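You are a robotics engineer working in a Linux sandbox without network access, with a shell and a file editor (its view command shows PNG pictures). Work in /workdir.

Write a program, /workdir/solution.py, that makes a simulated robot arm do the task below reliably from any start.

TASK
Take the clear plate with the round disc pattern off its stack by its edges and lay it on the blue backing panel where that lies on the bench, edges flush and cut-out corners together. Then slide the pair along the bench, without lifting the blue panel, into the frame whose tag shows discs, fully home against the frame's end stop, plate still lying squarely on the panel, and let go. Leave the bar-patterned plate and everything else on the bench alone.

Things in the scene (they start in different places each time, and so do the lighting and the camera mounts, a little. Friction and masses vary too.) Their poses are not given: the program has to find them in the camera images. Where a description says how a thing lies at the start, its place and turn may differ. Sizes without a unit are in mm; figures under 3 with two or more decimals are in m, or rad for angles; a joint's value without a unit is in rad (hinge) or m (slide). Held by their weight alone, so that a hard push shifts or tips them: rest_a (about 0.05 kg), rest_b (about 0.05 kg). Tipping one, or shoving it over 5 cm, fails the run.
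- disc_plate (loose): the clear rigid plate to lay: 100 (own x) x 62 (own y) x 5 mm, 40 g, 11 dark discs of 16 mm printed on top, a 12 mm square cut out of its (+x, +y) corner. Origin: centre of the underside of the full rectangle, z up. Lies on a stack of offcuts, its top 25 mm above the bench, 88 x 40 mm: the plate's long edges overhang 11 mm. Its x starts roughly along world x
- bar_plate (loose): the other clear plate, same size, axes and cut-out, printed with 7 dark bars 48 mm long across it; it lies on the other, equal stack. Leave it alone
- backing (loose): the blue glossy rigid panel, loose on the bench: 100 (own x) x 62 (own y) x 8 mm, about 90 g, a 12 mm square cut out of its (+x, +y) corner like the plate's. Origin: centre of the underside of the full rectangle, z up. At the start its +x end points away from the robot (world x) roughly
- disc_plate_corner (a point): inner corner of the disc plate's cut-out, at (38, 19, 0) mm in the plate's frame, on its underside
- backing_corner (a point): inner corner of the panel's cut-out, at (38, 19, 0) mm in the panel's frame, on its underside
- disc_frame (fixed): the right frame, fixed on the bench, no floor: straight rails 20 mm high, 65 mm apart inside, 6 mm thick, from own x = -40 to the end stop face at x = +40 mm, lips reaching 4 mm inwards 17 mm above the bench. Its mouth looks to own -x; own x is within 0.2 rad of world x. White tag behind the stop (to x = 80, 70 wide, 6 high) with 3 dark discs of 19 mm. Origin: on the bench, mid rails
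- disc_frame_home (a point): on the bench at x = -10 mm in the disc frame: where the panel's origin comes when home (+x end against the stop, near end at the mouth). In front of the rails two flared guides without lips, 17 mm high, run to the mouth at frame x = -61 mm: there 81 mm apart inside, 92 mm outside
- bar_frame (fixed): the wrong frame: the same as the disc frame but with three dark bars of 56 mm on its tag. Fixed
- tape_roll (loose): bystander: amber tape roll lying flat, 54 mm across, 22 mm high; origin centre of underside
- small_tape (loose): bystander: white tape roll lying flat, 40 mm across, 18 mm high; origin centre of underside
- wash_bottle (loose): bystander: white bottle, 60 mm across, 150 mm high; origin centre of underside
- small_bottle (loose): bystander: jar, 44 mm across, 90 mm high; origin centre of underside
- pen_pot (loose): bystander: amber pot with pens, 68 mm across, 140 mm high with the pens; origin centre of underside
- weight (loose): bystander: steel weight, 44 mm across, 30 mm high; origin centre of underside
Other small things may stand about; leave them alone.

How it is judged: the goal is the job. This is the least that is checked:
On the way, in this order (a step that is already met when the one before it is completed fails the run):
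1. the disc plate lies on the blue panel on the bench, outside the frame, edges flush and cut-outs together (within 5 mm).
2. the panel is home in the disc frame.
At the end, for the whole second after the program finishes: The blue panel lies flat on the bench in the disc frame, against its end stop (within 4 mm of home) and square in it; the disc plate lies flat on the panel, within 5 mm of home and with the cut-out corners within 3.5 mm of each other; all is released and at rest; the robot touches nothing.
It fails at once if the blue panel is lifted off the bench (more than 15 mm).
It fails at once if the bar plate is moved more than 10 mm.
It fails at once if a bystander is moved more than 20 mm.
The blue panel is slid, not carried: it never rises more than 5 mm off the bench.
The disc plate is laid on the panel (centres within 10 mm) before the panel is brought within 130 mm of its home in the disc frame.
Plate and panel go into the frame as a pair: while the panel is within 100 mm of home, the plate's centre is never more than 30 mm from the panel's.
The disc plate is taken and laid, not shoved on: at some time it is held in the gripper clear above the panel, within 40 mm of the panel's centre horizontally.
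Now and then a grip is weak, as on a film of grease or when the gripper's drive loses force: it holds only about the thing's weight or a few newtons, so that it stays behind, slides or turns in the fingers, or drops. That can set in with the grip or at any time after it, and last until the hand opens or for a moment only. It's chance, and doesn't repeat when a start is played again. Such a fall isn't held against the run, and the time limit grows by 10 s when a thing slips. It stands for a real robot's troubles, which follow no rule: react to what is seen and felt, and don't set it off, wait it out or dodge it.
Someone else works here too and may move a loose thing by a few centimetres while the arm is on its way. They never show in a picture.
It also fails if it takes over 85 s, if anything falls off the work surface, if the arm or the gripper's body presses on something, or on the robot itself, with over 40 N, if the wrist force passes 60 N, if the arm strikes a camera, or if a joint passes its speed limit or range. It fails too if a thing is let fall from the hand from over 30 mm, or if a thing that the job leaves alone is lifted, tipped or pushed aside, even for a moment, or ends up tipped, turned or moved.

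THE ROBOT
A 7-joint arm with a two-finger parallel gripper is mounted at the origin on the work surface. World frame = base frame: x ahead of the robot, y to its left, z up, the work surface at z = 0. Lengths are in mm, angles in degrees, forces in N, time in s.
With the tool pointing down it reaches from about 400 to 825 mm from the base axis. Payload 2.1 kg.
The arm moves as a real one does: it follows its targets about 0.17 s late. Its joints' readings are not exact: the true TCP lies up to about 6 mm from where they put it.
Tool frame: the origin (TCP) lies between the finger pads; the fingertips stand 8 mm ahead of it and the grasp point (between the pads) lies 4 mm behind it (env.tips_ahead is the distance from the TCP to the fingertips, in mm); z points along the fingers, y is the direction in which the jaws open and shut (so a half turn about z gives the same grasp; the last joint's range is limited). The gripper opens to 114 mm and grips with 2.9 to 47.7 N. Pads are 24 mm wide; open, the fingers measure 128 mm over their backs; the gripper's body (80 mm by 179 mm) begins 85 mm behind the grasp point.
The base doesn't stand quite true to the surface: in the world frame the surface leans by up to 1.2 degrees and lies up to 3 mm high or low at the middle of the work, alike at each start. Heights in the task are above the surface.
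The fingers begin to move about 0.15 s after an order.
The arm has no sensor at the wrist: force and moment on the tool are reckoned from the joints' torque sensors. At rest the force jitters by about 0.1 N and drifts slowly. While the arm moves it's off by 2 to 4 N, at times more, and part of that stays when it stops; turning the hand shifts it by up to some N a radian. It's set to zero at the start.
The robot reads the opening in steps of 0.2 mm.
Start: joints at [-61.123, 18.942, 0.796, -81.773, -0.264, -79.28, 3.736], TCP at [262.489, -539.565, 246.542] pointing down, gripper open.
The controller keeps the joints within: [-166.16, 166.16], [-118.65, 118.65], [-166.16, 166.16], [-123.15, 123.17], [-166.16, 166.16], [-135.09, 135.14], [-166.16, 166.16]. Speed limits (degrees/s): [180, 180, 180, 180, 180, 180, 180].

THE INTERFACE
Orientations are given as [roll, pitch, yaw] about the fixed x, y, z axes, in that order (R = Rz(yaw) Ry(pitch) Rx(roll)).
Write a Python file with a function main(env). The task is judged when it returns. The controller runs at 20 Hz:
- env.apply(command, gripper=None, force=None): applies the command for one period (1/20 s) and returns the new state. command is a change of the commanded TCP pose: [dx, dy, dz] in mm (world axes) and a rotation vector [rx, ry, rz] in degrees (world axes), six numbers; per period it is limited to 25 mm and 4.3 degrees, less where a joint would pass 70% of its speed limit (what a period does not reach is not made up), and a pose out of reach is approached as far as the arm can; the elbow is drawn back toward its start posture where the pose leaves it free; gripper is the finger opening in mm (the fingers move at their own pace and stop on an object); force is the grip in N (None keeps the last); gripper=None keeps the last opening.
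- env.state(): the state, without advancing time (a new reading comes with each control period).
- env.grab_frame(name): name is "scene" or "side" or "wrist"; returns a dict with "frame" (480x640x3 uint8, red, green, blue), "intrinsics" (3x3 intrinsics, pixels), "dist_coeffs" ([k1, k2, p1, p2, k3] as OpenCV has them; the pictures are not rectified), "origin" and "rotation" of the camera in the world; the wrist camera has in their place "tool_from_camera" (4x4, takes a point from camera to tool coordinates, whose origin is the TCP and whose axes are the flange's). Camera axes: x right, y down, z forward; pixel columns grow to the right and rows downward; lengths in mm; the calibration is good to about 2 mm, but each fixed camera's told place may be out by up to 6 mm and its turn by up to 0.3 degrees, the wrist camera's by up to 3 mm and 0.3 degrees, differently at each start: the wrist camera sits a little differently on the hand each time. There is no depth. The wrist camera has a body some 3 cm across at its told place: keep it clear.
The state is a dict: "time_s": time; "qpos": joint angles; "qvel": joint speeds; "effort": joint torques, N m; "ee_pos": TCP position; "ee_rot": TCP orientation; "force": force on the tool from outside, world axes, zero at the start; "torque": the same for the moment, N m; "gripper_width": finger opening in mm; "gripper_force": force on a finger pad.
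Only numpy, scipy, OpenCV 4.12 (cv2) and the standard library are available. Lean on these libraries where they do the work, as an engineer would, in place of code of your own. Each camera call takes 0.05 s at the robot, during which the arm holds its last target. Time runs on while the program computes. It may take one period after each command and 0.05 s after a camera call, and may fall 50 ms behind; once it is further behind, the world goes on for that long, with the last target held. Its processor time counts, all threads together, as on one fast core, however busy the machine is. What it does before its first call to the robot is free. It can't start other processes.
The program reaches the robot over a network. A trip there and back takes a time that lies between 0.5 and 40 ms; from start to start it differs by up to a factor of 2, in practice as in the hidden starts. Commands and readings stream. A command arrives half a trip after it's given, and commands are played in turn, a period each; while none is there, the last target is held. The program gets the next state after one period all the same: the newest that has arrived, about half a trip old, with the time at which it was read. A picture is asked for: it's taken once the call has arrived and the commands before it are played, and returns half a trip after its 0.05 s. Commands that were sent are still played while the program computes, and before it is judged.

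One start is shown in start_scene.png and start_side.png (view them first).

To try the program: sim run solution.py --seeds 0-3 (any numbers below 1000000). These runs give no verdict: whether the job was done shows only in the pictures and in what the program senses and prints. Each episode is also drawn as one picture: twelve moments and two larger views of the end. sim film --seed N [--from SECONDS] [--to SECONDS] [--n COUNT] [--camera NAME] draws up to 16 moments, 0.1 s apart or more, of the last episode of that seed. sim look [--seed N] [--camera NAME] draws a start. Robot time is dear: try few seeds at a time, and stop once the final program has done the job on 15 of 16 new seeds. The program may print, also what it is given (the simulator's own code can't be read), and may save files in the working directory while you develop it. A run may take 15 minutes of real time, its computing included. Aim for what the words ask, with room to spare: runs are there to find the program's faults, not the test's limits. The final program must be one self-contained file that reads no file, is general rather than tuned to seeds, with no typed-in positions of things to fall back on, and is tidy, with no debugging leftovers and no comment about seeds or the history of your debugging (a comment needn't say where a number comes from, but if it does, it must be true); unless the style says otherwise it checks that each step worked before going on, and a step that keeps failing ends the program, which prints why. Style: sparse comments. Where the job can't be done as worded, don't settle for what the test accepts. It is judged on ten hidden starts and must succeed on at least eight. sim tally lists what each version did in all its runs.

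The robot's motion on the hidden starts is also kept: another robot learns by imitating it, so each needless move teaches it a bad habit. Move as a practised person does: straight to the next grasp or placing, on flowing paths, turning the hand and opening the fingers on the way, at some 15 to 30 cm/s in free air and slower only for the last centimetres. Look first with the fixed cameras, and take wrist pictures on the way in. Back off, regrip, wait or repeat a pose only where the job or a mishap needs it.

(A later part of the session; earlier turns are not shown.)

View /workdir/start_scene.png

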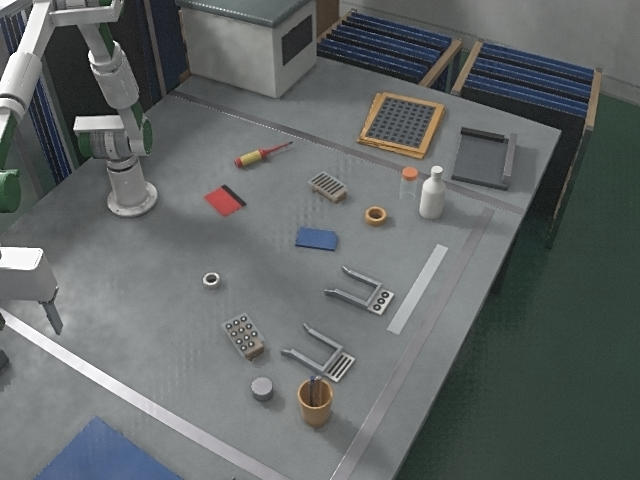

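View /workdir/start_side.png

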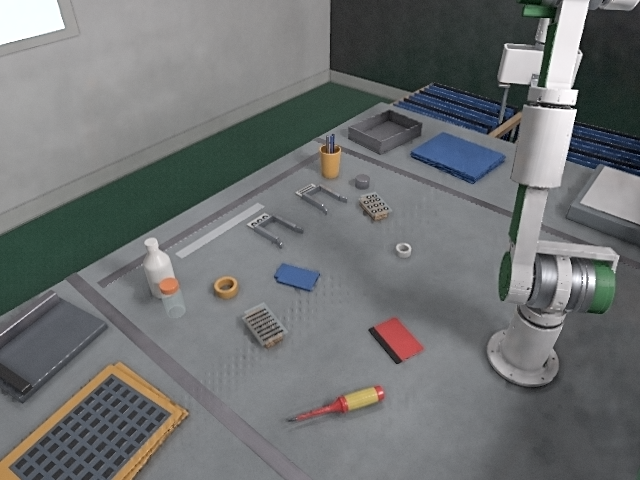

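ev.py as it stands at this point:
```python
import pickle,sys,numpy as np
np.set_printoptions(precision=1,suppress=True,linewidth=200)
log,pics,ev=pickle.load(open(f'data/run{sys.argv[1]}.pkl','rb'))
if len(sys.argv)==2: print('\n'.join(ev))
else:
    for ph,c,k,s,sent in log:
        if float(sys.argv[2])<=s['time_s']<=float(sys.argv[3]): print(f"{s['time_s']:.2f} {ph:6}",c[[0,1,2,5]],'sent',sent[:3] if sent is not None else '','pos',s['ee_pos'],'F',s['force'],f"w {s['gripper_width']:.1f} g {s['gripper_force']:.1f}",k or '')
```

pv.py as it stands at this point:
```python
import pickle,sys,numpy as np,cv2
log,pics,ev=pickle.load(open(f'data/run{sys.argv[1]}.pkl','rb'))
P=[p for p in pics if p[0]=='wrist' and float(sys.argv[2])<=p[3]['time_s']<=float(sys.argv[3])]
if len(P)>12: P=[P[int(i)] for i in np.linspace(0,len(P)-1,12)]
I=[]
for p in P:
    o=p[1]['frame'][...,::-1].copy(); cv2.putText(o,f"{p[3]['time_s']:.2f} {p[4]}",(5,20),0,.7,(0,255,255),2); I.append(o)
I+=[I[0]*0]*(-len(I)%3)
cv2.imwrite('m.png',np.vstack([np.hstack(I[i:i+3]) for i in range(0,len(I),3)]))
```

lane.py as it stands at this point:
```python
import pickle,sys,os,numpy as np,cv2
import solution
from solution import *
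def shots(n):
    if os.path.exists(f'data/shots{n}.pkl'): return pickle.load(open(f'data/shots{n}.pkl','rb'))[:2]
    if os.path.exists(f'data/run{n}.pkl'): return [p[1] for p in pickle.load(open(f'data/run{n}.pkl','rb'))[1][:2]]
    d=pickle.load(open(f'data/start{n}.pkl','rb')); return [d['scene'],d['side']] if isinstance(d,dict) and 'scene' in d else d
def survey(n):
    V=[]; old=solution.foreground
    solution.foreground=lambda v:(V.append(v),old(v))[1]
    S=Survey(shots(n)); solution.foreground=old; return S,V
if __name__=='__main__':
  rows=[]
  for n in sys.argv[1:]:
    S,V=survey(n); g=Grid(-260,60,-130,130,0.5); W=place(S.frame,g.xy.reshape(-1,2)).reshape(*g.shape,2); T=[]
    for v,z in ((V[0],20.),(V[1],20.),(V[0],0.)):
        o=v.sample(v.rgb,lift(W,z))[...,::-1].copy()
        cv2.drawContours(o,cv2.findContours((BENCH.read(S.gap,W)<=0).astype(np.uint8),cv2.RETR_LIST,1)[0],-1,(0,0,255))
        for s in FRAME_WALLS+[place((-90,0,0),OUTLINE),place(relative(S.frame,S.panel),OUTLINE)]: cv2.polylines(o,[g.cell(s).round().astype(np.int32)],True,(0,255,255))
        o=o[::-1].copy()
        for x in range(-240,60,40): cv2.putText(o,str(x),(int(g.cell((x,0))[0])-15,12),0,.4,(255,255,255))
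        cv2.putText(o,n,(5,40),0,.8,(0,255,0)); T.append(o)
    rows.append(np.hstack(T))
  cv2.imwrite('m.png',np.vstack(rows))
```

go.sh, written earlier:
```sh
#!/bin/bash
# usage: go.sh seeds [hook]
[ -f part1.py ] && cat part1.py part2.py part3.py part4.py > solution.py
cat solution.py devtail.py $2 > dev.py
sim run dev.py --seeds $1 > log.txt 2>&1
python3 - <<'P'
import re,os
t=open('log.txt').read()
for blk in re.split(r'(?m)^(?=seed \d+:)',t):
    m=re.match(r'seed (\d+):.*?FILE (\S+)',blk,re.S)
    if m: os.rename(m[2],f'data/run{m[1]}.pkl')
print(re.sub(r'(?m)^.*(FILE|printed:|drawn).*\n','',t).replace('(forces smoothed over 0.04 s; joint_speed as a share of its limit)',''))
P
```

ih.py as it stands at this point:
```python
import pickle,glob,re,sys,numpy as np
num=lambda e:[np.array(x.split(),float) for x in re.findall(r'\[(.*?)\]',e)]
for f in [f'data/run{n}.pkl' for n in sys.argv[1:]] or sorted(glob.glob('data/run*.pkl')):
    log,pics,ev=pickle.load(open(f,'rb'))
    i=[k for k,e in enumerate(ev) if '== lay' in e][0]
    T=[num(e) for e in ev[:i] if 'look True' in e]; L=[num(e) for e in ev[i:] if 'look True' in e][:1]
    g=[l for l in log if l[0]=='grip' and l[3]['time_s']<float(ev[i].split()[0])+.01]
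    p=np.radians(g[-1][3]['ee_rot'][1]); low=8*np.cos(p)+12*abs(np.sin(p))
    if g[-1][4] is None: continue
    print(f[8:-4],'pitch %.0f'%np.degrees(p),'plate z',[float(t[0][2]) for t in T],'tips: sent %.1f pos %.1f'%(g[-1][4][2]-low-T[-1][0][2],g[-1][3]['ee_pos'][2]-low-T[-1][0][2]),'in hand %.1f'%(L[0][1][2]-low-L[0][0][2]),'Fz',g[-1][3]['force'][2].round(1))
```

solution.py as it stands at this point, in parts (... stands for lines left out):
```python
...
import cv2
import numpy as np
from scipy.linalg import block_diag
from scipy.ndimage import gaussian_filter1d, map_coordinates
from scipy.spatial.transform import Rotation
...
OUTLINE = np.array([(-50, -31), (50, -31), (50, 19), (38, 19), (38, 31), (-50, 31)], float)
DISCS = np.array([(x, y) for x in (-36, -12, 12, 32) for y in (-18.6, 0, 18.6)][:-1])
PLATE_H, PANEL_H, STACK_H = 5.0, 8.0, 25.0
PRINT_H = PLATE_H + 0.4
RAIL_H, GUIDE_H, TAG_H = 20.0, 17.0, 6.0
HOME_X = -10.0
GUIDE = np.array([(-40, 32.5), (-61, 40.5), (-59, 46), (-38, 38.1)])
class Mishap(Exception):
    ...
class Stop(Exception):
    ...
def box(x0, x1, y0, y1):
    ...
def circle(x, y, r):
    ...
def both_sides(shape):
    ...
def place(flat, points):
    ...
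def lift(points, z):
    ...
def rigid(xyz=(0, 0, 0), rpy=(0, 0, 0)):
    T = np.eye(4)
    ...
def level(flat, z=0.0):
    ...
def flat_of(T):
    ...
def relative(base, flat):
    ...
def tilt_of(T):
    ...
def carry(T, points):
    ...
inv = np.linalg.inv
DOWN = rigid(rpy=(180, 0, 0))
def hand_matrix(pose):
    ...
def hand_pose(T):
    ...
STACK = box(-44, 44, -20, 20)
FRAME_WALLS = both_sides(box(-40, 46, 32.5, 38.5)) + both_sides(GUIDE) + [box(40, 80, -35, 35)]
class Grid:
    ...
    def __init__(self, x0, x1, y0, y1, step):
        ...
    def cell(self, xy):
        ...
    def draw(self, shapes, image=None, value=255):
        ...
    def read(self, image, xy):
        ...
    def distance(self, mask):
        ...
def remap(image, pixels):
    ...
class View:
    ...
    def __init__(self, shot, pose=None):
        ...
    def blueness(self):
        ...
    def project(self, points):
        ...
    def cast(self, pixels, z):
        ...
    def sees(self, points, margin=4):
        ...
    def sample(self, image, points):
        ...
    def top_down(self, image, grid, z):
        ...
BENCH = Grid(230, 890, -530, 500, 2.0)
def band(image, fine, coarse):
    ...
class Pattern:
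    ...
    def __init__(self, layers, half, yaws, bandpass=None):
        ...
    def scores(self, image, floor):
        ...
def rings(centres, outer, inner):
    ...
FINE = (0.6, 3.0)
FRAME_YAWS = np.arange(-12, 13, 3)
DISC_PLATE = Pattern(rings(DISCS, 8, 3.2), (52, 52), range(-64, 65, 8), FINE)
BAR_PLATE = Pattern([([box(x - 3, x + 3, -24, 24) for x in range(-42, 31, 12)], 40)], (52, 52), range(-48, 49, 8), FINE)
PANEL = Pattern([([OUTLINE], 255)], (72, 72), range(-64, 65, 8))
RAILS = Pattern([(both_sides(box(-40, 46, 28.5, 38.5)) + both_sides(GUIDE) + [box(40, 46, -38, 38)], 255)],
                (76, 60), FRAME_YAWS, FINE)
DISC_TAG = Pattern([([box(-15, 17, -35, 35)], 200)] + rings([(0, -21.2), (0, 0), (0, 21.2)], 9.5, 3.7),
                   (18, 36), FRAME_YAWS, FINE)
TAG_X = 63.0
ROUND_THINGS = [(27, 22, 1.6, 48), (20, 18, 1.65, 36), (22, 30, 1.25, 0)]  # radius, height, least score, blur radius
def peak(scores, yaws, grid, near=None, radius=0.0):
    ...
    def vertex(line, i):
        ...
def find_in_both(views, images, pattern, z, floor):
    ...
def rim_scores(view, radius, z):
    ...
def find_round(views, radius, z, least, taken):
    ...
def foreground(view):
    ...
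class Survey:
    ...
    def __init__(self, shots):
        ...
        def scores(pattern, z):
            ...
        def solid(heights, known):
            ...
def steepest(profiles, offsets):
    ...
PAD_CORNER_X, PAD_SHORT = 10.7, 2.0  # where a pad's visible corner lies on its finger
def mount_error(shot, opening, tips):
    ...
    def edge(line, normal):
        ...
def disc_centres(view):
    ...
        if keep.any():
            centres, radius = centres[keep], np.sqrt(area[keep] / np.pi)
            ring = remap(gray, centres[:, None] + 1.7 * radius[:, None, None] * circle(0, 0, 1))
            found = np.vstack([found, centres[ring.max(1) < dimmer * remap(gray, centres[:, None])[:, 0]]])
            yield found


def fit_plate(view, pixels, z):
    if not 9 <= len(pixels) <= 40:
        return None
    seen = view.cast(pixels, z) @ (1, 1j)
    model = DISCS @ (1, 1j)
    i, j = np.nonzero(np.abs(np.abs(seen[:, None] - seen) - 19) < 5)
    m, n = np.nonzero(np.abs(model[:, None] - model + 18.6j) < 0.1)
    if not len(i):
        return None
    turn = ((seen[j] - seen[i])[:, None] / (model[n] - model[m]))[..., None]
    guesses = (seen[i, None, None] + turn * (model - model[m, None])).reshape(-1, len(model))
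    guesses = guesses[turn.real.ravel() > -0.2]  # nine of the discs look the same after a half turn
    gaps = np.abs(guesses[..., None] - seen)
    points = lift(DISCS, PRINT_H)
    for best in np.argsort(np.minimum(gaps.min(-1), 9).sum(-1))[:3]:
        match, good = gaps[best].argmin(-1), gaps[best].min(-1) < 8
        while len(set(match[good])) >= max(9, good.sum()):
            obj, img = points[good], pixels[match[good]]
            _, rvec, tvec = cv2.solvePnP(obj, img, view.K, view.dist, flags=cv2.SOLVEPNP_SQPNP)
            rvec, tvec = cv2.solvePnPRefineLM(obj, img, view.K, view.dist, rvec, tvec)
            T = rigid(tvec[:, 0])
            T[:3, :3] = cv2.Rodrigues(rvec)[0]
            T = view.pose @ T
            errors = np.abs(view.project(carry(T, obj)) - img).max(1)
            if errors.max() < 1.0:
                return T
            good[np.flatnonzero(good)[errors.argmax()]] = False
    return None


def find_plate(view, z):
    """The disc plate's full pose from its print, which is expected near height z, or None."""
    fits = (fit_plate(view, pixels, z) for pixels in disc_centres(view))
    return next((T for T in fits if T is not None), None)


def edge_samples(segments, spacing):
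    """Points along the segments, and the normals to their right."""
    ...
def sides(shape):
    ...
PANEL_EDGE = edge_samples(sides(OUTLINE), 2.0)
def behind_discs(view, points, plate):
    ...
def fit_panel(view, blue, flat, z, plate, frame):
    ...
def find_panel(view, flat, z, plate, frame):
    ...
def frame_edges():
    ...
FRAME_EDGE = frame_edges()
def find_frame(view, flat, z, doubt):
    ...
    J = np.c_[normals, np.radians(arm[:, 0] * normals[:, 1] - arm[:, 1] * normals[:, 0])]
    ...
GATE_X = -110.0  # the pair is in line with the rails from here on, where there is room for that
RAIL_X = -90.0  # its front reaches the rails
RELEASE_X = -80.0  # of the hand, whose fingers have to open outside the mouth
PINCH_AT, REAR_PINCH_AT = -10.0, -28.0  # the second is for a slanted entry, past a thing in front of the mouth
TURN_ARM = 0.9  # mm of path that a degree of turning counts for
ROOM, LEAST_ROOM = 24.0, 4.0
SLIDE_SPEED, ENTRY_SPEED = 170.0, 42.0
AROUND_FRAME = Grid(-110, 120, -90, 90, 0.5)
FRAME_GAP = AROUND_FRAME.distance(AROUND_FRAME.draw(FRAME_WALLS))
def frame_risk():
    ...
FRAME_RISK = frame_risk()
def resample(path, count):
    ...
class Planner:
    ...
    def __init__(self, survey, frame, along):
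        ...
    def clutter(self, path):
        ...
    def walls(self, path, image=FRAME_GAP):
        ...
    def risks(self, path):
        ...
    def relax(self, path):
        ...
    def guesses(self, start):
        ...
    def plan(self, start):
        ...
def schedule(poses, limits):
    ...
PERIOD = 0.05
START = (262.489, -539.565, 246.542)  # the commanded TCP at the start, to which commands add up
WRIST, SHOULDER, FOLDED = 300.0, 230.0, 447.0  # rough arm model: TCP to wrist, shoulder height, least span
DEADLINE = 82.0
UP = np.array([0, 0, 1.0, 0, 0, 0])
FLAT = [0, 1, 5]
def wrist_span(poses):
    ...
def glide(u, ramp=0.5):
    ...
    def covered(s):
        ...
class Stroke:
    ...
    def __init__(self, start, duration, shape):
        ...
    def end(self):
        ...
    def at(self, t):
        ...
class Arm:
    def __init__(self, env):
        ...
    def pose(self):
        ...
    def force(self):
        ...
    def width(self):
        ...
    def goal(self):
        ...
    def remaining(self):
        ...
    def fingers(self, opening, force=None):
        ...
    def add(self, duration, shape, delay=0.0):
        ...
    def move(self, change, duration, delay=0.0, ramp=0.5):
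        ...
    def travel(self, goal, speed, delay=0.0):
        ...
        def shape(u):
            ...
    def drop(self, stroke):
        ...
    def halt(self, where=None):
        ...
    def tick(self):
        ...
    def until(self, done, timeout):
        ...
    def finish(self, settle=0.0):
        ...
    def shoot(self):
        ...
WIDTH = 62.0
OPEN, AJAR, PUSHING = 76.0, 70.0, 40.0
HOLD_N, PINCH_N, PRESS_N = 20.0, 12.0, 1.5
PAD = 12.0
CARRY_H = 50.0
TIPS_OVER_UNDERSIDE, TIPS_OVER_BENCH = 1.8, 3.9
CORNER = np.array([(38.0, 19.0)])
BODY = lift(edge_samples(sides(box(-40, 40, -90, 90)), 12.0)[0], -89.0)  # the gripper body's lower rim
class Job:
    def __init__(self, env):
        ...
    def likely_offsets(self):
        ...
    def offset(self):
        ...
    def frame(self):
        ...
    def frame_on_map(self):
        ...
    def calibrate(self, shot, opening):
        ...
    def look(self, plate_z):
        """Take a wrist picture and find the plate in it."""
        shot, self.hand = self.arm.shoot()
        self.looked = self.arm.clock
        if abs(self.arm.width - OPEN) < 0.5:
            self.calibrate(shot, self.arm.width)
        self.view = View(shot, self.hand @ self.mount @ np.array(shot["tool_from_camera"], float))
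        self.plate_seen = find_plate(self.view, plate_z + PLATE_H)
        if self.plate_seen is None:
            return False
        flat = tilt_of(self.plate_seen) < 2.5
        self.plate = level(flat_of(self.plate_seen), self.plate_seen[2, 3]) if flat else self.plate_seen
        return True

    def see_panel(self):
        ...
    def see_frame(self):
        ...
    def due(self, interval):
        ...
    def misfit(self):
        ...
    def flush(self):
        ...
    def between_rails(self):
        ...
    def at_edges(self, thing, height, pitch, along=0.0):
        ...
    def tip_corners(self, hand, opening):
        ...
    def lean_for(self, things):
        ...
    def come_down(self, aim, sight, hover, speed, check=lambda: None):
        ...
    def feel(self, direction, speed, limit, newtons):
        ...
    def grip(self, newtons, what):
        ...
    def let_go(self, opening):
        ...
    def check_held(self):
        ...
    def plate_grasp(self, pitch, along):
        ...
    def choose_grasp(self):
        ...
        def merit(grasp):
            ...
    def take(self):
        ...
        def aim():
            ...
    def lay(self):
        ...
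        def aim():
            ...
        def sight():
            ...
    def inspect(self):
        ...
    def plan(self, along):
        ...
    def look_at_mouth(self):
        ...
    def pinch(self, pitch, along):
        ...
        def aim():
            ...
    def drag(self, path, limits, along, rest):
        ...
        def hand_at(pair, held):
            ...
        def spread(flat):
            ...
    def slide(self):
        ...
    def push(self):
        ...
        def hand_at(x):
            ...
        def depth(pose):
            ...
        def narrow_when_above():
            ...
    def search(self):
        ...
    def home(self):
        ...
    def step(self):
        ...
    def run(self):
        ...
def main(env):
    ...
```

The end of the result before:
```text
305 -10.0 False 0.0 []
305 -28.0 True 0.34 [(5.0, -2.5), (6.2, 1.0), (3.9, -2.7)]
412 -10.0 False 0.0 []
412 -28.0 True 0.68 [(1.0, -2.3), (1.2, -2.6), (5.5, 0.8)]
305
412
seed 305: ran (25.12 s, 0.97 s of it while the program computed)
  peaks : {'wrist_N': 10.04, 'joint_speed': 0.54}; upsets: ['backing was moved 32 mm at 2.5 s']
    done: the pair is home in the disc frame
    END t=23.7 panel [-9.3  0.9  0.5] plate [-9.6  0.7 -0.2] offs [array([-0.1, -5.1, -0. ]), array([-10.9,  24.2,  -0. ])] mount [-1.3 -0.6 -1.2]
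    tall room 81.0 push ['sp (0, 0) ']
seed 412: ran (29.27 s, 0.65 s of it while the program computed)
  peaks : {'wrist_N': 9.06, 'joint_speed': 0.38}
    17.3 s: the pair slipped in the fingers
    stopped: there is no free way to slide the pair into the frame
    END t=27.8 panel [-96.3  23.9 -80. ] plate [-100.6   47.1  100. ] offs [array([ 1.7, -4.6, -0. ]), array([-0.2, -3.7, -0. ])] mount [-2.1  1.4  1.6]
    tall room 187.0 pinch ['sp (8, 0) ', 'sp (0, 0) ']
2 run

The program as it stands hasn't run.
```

```bash
cd /workdir && sim tally | tail -2; python3 ev.py 412 | cut -c1-150 | sed -n '/== slide/,$p' | head -90; python3 pv.py 412 9 19; python3 ev.py 305 | cut -c1-150 | sed -n '/== slide/,$p' | grep -v panel
```

View /workdir/m.png

```text
version 31, dev.py: 2 runs, on seeds 305,412; peak wrist force 10 N, highest fall 0 mm, largest shift of a thing to be left alone 0 mm
The program as it stands hasn't run.
7.63 == slide
9.65   look False 
9.65   see_frame True [ 546.9 -141.7    1.9] prior [ 549.1 -140.4    2.9]
9.79 == pinch
10.85   look True [421.7  41.5   4.4  -0.1   0.2 -15.7] hand [426.4 -40.5  55.    0.    5.3  -7.7]
10.85   see_panel True [422.2  41.5 -15.7] z -3.3 misfit 0.5 inframe [-118.6  187.2  -17.6]
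10.85   see_frame False 
11.17   look True [420.9  42.4   4.4  -0.2   0.4 -16. ] hand [408.2  16.5  51.4  -0.    8.2 -13.2]
11.17   see_panel True [421.3  42.5 -16. ] z -3.5 misfit 0.4 inframe [-119.5  188.3  -17.9]
11.17   see_frame False 
11.48   look True [420.5  42.6   4.6   0.1   0.3 -16.1] hand [397.2  46.9  44.5   0.    9.7 -15.8]
11.48   see_panel True [420.9  42.6 -16.1] z -3.6 misfit 0.3 inframe [-119.9  188.4  -17.9]
11.48   see_frame False 
11.80   look True [420.6  42.7   5.1   0.1   0.2 -16.1] hand [394.2  50.9  19.1  -0.   10.  -16.2]
11.80   see_panel True [420.8  42.7 -16.1] z -3.4 misfit 0.5 inframe [-120.   188.5  -18. ]
11.80   see_frame False 
11.90 == grip
12.25 == drag
12.77   look True [420.6  34.6   4.8   0.    0.2  -8.9] hand [393.3  38.5  10.2  -0.   10.2  -9.1]
12.77   see_panel True [420.9  34.5  -8.7] z -3.4 misfit 0.5 inframe [-120.1  180.2  -10.6]
12.77   see_frame False 
13.23   look True [428.2   1.9   5.   -0.1   0.3  11. ] hand [401.1  -3.8  10.4  -0.   10.2  10.8]
13.23   see_panel True [428.6   1.9  11.3] z -3.3 misfit 0.5 inframe [-113.5  147.5    9.4]
13.23   see_frame False 
13.70   look True [436.6 -31.1   5.3   0.1   0.3  32. ] hand [413.3 -46.1  10.6   0.1  10.2  31.8]
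13.70   see_panel True [436.7 -31.4  32.1] z -3.9 misfit 1.1 inframe [-106.5  113.9   30.2]
13.70   see_frame False 
14.16   look True [444.9 -60.5   5.3   0.2   0.4  52.5] hand [428.4 -82.8  10.8   0.1  10.   52.3]
14.16   see_panel True [445.1 -60.4  52.6] z -3.1 misfit 0.4 inframe [-99.1  84.6  50.7]
14.16   see_frame False 
14.97   look True [448.8 -76.2   5.4   0.1   0.4  67.9] hand [ 438.7 -102.2   10.9    0.1   10.    67.7]
14.97   see_panel True [448.9 -76.   68.1] z -2.8 misfit 0.4 inframe [-95.8  68.9  66.2]
14.97   see_frame True [ 547.1 -142.6    2.1] prior [ 549.1 -140.4    2.9]
15.29   look True [449.8 -79.6   5.4   0.1   0.4  74.4] hand [ 442.8 -106.6   10.9    0.    10.    74.1]
15.29   see_panel True [449.9 -79.4  74.5] z -2.8 misfit 0.3 inframe [-94.7  66.7  72.4]
15.29   see_frame False 
15.70   look True [449.3 -85.4   5.5   0.    0.4  79. ] hand [ 444.4 -112.9   11.     0.1   10.    78.8]
15.70   see_panel True [449.4 -85.1  79.1] z -2.5 misfit 0.4 inframe [-95.5  61.   77. ]
15.70   see_frame False 
16.07   look True [448.6 -90.9   5.6   0.1   0.4  85.9] hand [ 447.1 -118.8   11.1    0.    10.    85.7]
16.07   see_panel True [448.6 -90.6  86.1] z -2.4 misfit 0.3 inframe [-96.5  55.6  83.9]
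16.07   see_frame False 
16.38   look True [448.9 -95.6   5.4  -0.1   0.4  90.8] hand [ 449.8 -123.5   10.9   -0.1   10.    90.5]
16.38   see_panel True [448.9 -95.2  90.9] z -2.6 misfit 0.4 inframe [-96.3  50.9  88.7]
16.38   see_frame False 
16.70   look True [ 447.8 -100.4    5.4    0.1    0.4   96.5] hand [ 451.4 -128.2   10.9   -0.    10.    96.2]
16.70   see_panel True [ 447.8 -100.1   96.7] z -2.6 misfit 0.4 inframe [-97.7  46.1  94.5]
16.70   see_frame False 
17.02   look True [ 448.2 -108.1    5.3    0.     0.5  101. ] hand [ 454.  -135.4   10.8   -0.    10.   100.8]
17.02   see_panel True [ 448.2 -107.7  101.1] z -2.6 misfit 0.4 inframe [-97.6  38.5  99. ]
17.02   see_frame False 
17.33   look True [ 452.9 -141.5    5.4    0.1   -0.6  -76.9] hand [ 454.1 -145.2   10.8   -0.1   10.   102.9]
17.33 == search
17.75   look True [ 454.4 -147.5    5.3    0.1   -0.6  -78.1] hand [ 451.6 -153.7    9.3    0.4    9.9  101.1]
17.75   see_panel True [ 449.4 -123.5  -77.9] z -2.7 misfit 24.6 inframe [-96.9  22.7 -80.1]
17.75   see_frame False 
17.75 == take
17.75   choose_grasp (0, 0) 
18.56   look True [ 454.1 -147.5    4.6    0.1   -0.6  -77.9] hand [ 455.5 -151.4   59.9   -0.     9.9   99.4]
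18.88   look True [ 453.9 -147.6    4.9    0.3   -0.7  -77.9] hand [ 455.6 -150.7   66.3   -0.2    9.2   87.4]
19.19   look True [ 453.7 -147.2    5.3    0.6   -0.6  -77.8] hand [ 457.6 -150.3   66.3   -0.6    8.1   70.7]
19.51   look True [ 453.6 -146.9    5.5    0.7   -0.6  -77.8] hand [ 457.2 -150.1   66.6   -0.6    6.9   53.3]
19.82   look True [ 453.7 -146.4    5.9    0.9   -0.4  -77.8] hand [ 457.  -149.4   66.8   -0.5    5.9   35.9]
20.14   look True [ 453.8 -146.1    6.1    0.9    0.   -77.9] hand [ 456.9 -148.9   67.1   -0.3    4.8   18.6]
20.46   look True [ 448.9 -122.4    6.1   -0.9   -0.3  101.9] hand [ 456.4 -148.3   67.5   -0.1    3.9    1.3]
20.77   look True [ 453.8 -145.6    5.7    0.8    0.2  -77.8] hand [ 458.1 -148.2   68.3   -0.     2.7  -15.6]
21.09   look True [ 454.  -145.5    5.8    1.1    0.3  -78.1] hand [ 456.2 -146.5   66.9   -0.     2.1  -21.6]
21.41   look True [ 453.7 -145.8    5.6    1.     0.2  -78.2] hand [ 454.2 -141.3   66.3    0.     1.3  -14.2]
21.72   look True [ 453.8 -145.8    5.8    1.     0.   -77.9] hand [ 452.8 -138.5   66.    -0.     0.5  -11.5]
22.03   look True [ 453.6 -145.6    5.2    0.9    0.5  -78. ] hand [ 452.2 -138.6   66.4    0.1   -0.   -21.8]
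22.35   look True [ 453.9 -145.5    5.3    0.9    0.6  -78. ] hand [ 450.8 -140.3   65.6    0.1    0.   -39.5]
22.67   look True [ 454.1 -145.3    4.8    0.8    0.6  -78. ] hand [ 451.4 -142.7   65.1    0.1    0.   -59.4]
22.98   look True [ 454.2 -145.2    4.8    0.3    0.5  -77.9] hand [ 453.7 -144.7   57.2    0.1    0.   -76. ]
23.30   look True [ 454.5 -145.2    5.2    0.5    0.5  -78.1] hand [ 454.7 -145.1   27.4    0.1   -0.   -78.1]
23.40 == grip
23.75 == lay
23.87   look True [ 454.6 -145.2    5.     0.4    0.4  -78. ] hand [ 454.5 -145.3   14.8   -0.1    0.   -78.3]
23.87   see_panel True [ 449.5 -121.4  -78. ] z -3.2 misfit 24.4 inframe [-96.7  24.8 -80.2]
24.18   look True [ 451.3 -135.7    4.9    0.3    0.4  -78.3] hand [ 451.3 -135.8   15.    -0.2    0.   -78.6]
24.18   see_panel True [ 448.9 -121.2  -77.9] z -4.9 misfit 14.8 inframe [-97.3  25.  -80. ]
24.48 == feel
25.04   look True [ 449.8 -120.9    4.8    0.6    0.5  -78.1] hand [ 449.6 -121.    14.8    0.2   -0.   -78.4]
25.04   see_panel True [ 449.3 -121.   -78.1] z -3.6 misfit 0.5 inframe [-96.9  25.1 -80.2]
25.04   see_frame True [ 548.6 -141.1    1.6] prior [ 549.1 -140.4    2.9]
25.04 == slide
27.76   look True [444.3 -98.    5.7  -0.7  -0.1 101.9] hand [ 460.1 -144.1   62.6   -0.1   -0.2    1.4]
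27.76   see_frame True [ 546.3 -141.8    1.9] prior [ 549.1 -140.4    2.9]
6.82 == slide
9.03   look False 
9.03   see_frame True [657.2 187.6  -6.5] prior [652.8 191.2  -4.6]
9.25 == pinch
10.57   look False 
10.78   look True [450.8 -17.2   4.9   0.1   0.3  -4.8] hand [452.7  30.3  51.9   0.    3.1  -4.6]
10.78   see_frame False 
11.10   look True [451.  -17.1   4.5   0.2   0.5  -4.8] hand [427.8  -7.5  48.7   0.    3.8  -4.7]
11.10   see_frame False 
11.42   look True [450.9 -17.1   4.7  -0.1   0.6  -4.8] hand [424.1 -14.3  30.7   0.    3.8  -4.9]
11.42   see_frame False 
11.62 == grip
11.97 == drag
12.48   look True [456.4  -8.2   4.8  -0.1   0.4   2.8] hand [428.7 -10.    9.3  -0.1   4.4   2.8]
12.48   see_frame False 
12.95   look True [478.5  19.2   4.8  -0.1   0.6  23.5] hand [453.3   7.9   9.5  -0.1   4.5  23.4]
12.95   see_frame False 
13.42   look True [501.7  48.4   5.1   0.    0.7  44.4] hand [482.2  28.7   9.8   0.    4.5  44.4]
13.42   see_frame False 
13.88   look True [524.8  76.5   5.2   0.2   0.8  64.6] hand [513.3  51.2  10.    0.2   4.5  64.6]
13.88   see_frame False 
14.35   look True [539.7 106.4   5.3   0.2   0.8  76.4] hand [533.7  79.3  10.1   0.1   4.2  76.4]
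14.35   see_frame False 
14.82   look True [546.8 132.1   5.4   0.1   0.6  79.3] hand [542.2 104.7  10.2   0.1   3.9  79.3]
14.82   see_frame False 
15.28   look True [550.9 148.7   5.4   0.1   0.6  79. ] hand [546.1 121.4  10.2   0.    4.   78.9]
15.28   see_frame False 
15.75   look True [556.1 162.6   5.4  -0.    0.6  73.8] hand [548.8 135.8  10.2  -0.    4.   73.7]
15.75   see_frame True [657.8 186.9  -6.6] prior [652.8 191.2  -4.6]
16.07   look True [560.5 167.8   5.3   0.    0.7  68.4] hand [550.8 141.8  10.2  -0.    4.   68.3]
16.07   see_frame True [657.9 186.9  -6.4] prior [652.8 191.2  -4.6]
16.38   look True [564.3 171.9   5.4  -0.2   0.5  63.7] hand [552.4 146.9  10.2  -0.1   4.1  63.6]
16.38   see_frame True [658.1 186.8  -6.3] prior [652.8 191.2  -4.6]
16.70   look True [568.  176.2   5.4  -0.2   0.6  57.4] hand [553.5 152.6  10.2  -0.2   4.   57.4]
16.70   see_frame True [658.1 186.8  -6.3] prior [652.8 191.2  -4.6]
17.02   look True [570.9 179.8   5.5  -0.3   0.5  51.3] hand [553.9 157.8  10.2  -0.2   3.9  51.3]
17.02   see_frame True [657.9 186.8  -6.3] prior [652.8 191.2  -4.6]
17.33   look True [573.6 182.5   5.5  -0.2   0.5  44.1] hand [553.9 162.9  10.2  -0.2   3.8  44.1]
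17.33   see_frame True [657.9 186.9  -6.2] prior [652.8 191.2  -4.6]
17.64   look True [575.3 184.3   5.6  -0.2   0.5  37.2] hand [553.5 167.2  10.2  -0.1   3.8  37.2]
17.64   see_frame True [657.8 187.2  -6. ] prior [652.8 191.2  -4.6]
17.96   look True [575.9 185.7   5.3  -0.1   0.6  30.1] hand [552.2 171.5  10.2  -0.1   3.8  30.1]
17.96   see_frame True [657.8 187.2  -6. ] prior [652.8 191.2  -4.6]
18.27   look True [577.3 186.2   5.4   0.    0.5  22. ] hand [551.8 175.5  10.2  -0.1   3.8  22. ]
18.27   see_frame True [657.8 187.5  -6. ] prior [652.8 191.2  -4.6]
18.59   look True [578.1 188.    5.3   0.    0.5  15.3] hand [551.6 180.4  10.2  -0.    3.9  15.2]
18.59   see_frame True [657.8 187.3  -6.3] prior [652.8 191.2  -4.6]
18.91   look True [580.4 189.1   5.4   0.    0.5   7.8] hand [553.1 185.1  10.2  -0.    4.    7.7]
18.91   see_frame True [657.5 187.8  -6. ] prior [652.8 191.2  -4.6]
19.23   look True [583.4 191.    5.5   0.    0.4   1.9] hand [555.8 189.8  10.2  -0.    4.2   1.9]
19.23   see_frame True [657.3 188.   -5.8] prior [652.8 191.2  -4.6]
19.69   look True [592.7 193.2   5.5   0.2   0.4  -4.2] hand [565.1 194.9  10.3   0.1   4.1  -4.2]
19.69   see_frame True [657.6 188.   -5.8] prior [652.8 191.2  -4.6]
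20.16   look True [603.8 193.4   5.6   0.1   0.4  -5.8] hand [576.2 195.9  10.3   0.    4.   -5.8]
20.16   see_frame True [657.  188.   -5.8] prior [652.8 191.2  -4.6]
20.16 == push
22.11 == feel
23.68   look True [647.5 189.3   5.6   0.5   0.1  -6.3] hand [580.4 196.3  59.7   0.1  -0.3  -6. ]
23.68   see_frame True [656.9 187.6  -6.1] prior [652.8 191.2  -4.6]
```

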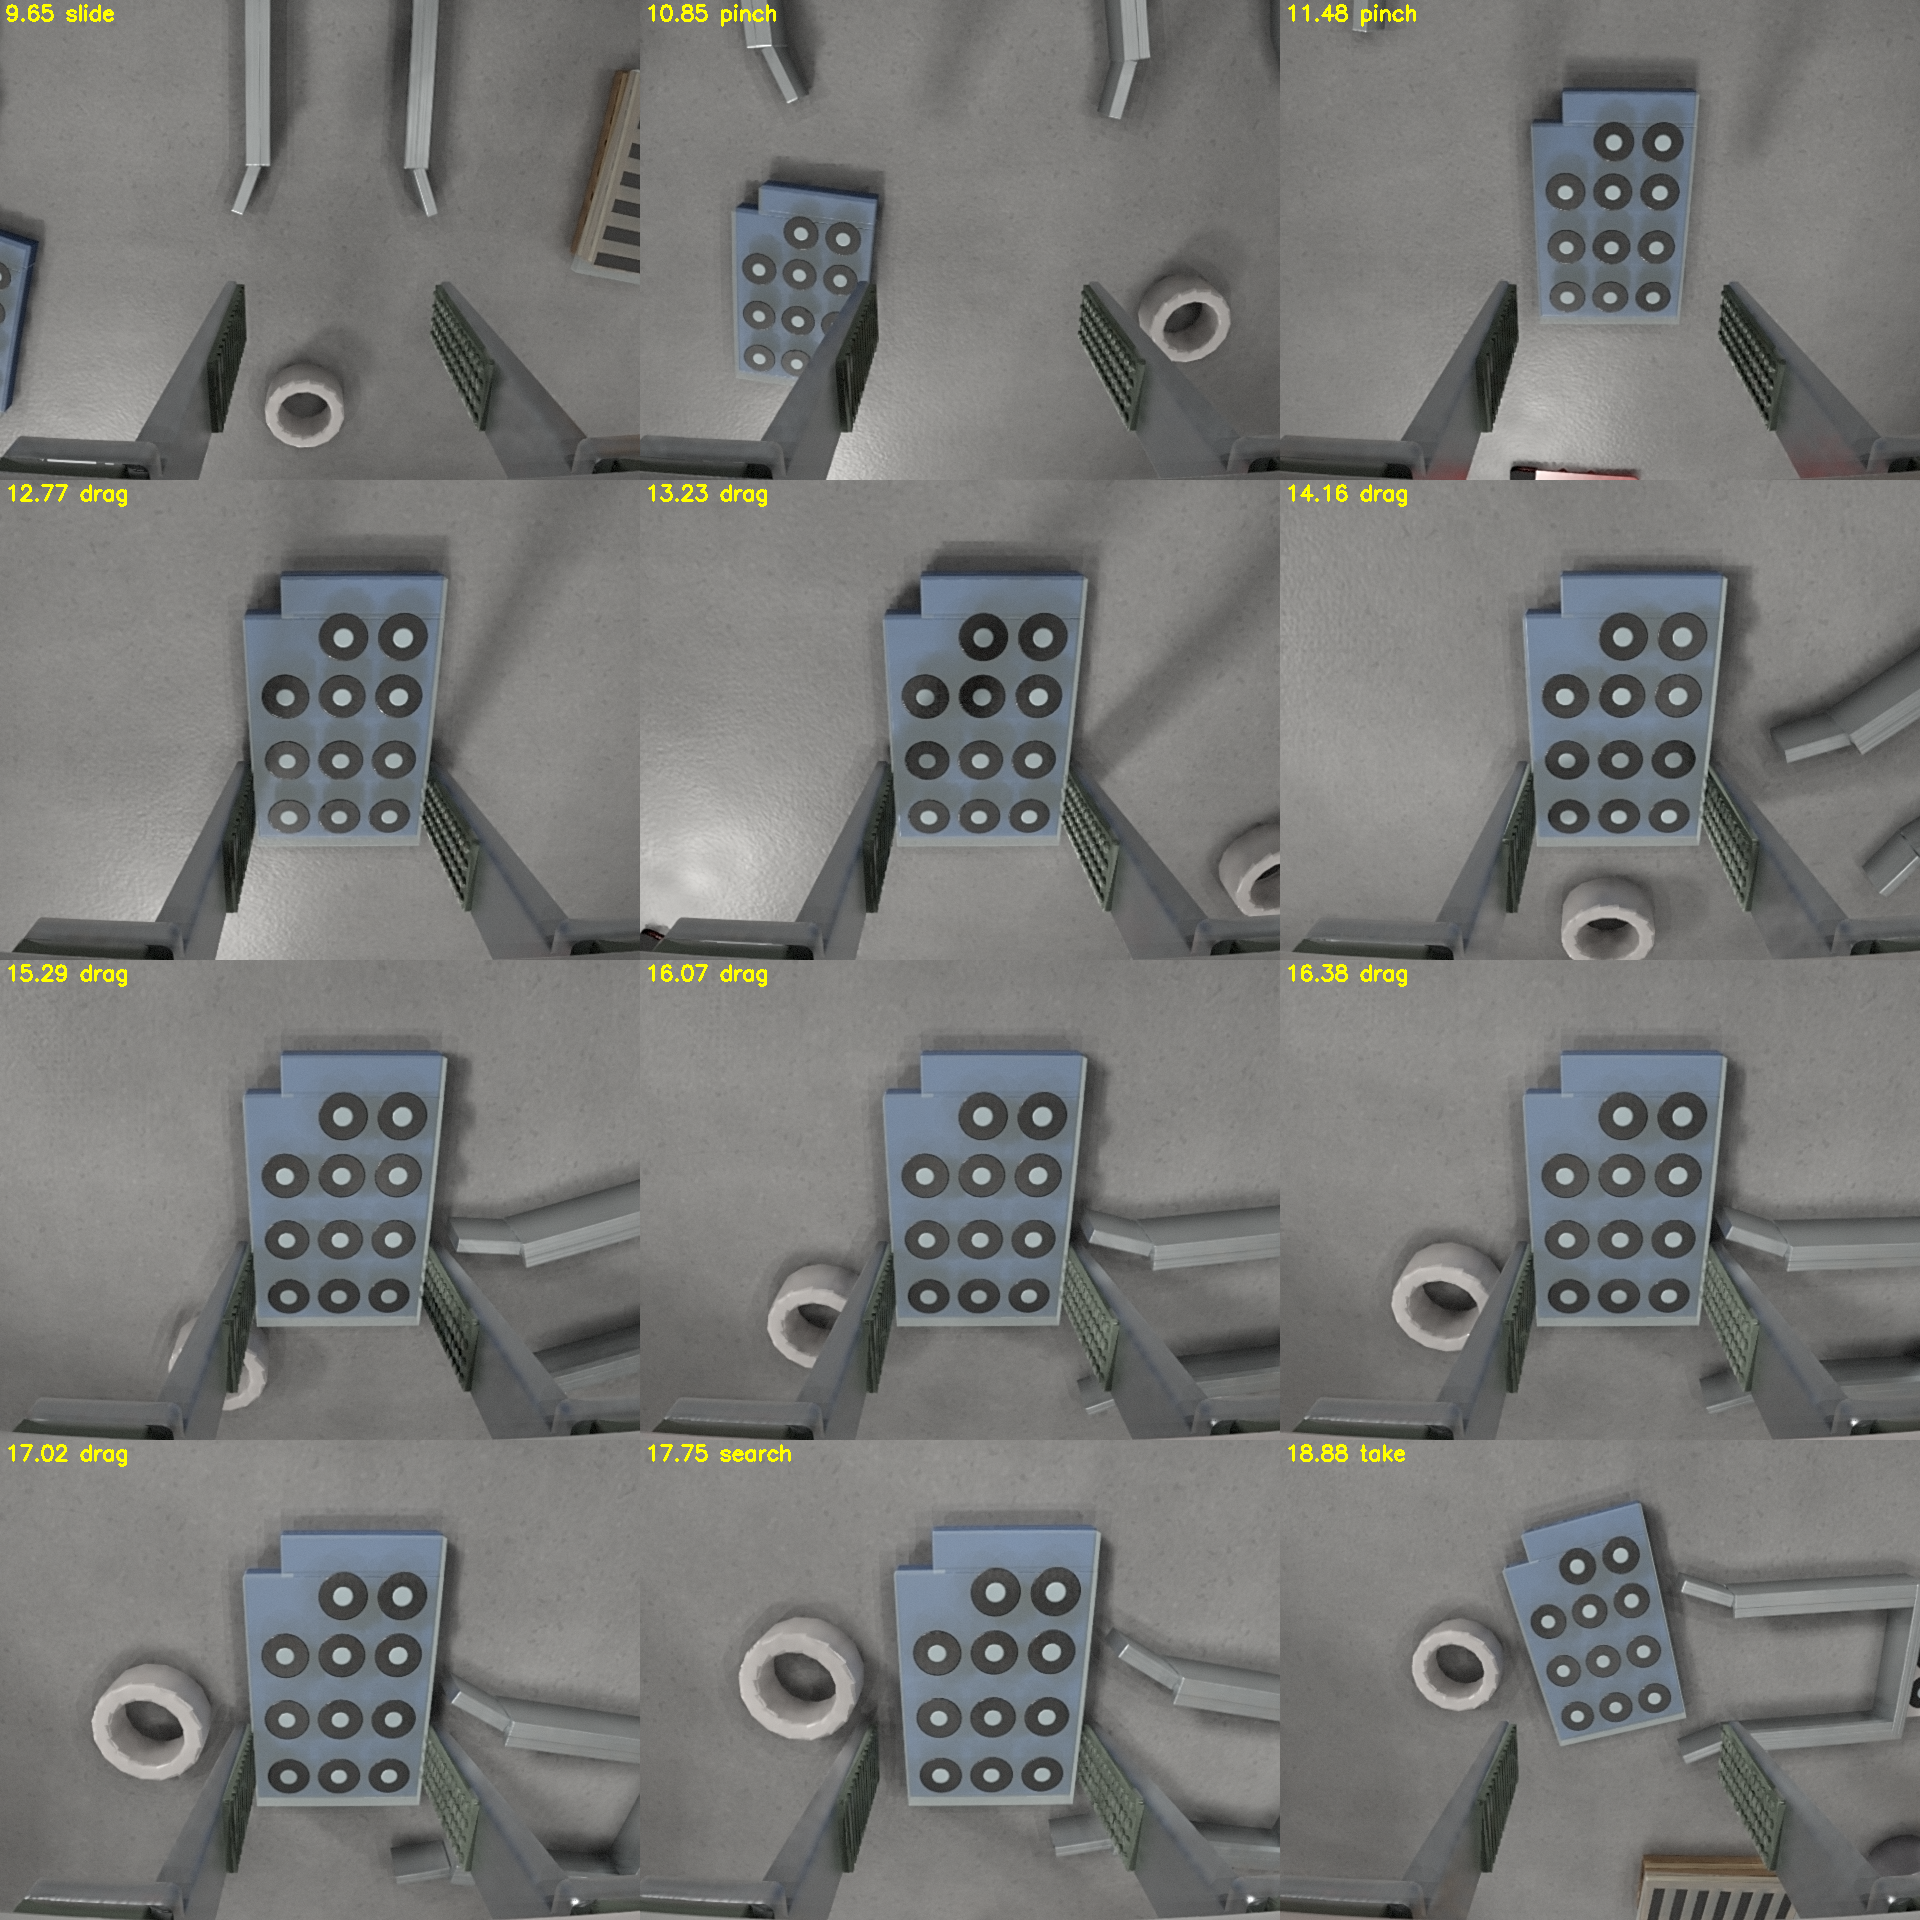

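```bash
cd /workdir && python3 - <<'E'
s=open('solution.py').read()
def rep(a,b):
    global s
    assert s.count(a)==1,a
    s=s.replace(a,b)
rep("def fit_plate(view, pixels, z):","def fit_plate(view, pixels, z, yaw):")
rep("    guesses = guesses[turn.real.ravel() > -0.2]  # nine of the discs look the same after a half turn\n",
    "    ahead = (turn.ravel() / np.exp(1j * np.radians(yaw))).real > -0.2\n    guesses = guesses[ahead]  # nine of the discs look the same after a half turn\n")
rep('''def find_plate(view, z):
    """The disc plate's full pose from its print, which is expected near height z, or None."""
    fits = (fit_plate(view, pixels, z) for''','''def find_plate(view, z, yaw):
    """The disc plate's full pose from its print, which is expected near height z and heading yaw, or None."""
    fits = (fit_plate(view, pixels, z, yaw) for''')
rep("find_plate(self.view, plate_z + PLATE_H)","find_plate(self.view, plate_z + PLATE_H, flat_of(self.plate)[2])")
open('solution.py','w').write(s)
E
./go.sh 412; sim tally | tail -2; python3 pv.py 412 16.5 30; cat > tr.py <<'E'
import pickle,sys,re
from lane import *
for n in sys.argv[1:]:
    log,pics,ev=pickle.load(open(f'data/run{n}.pkl','rb')); S,_=survey(n); P=Planner(S,S.frame,REAR_PINCH_AT)
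    F=[np.array(re.search(r'\[(.*?)\]',e)[1].split(),float) for e in ev if 'see_frame True' in e][-2]
    P.frame=np.r_[S.frame[:2],F[2]]
    Q=np.array([relative(F,flat_of(level([*l[3]['ee_pos'][:2],l[3]['ee_rot'][2]])@level((28,0,0)))) for l in log if l[0]=='drag'])
    print(n,'clutter',P.clutter(Q).min(),'walls',P.walls(Q).min(1)[::6].round(1),'F',np.abs([l[3]['force'][:2] for l in log if l[0]=='drag']).max(0))
E
python3 tr.py 305 412
```

View /workdir/m.png

```text
seed 412: ran (27.5 s, 0.82 s of it while the program computed)
  peaks : {'wrist_N': 9.16, 'joint_speed': 0.3}
    done: the pair is home in the disc frame
    END t=26.1 panel [-8.5  0.5  0.8] plate [-8.7  0.1  0.1] offs [array([ 1.7, -4.6, -0. ]), array([ 0. , -3.8, -0. ])] mount [-2.1  1.4  1.6]
    tall room 163.0 drag ['sp (8, 0) ']
1 run

version 32, dev.py: 1 runs, on seeds 412; peak wrist force 9 N, highest fall 0 mm, largest shift of a thing to be left alone 0 mm
The program as it stands hasn't run.
305 clutter 7.965734 walls [67.2 67.2 67.2 57.1 50.4 47.3 23.8  9.5  9.4  8.1  7.   5.2  2.   2.1
  1.6  3.1  2.5  2.6  3.3  2.3  0.8  0.7  0.9] F [2.70711343 4.08112167]
412 clutter 6.5775237 walls [45.4 45.6 45.4 44.  44.  24.5 12.   8.   6.2  3.3  6.3  2.1  3.8  4.5
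  7.7  7.5  4.6  3.4  5.   7.1  5.7  3.1  1.7  2.7  0.7  0.9 -0.1  0.6] F [2.54209132 6.34626274]
```

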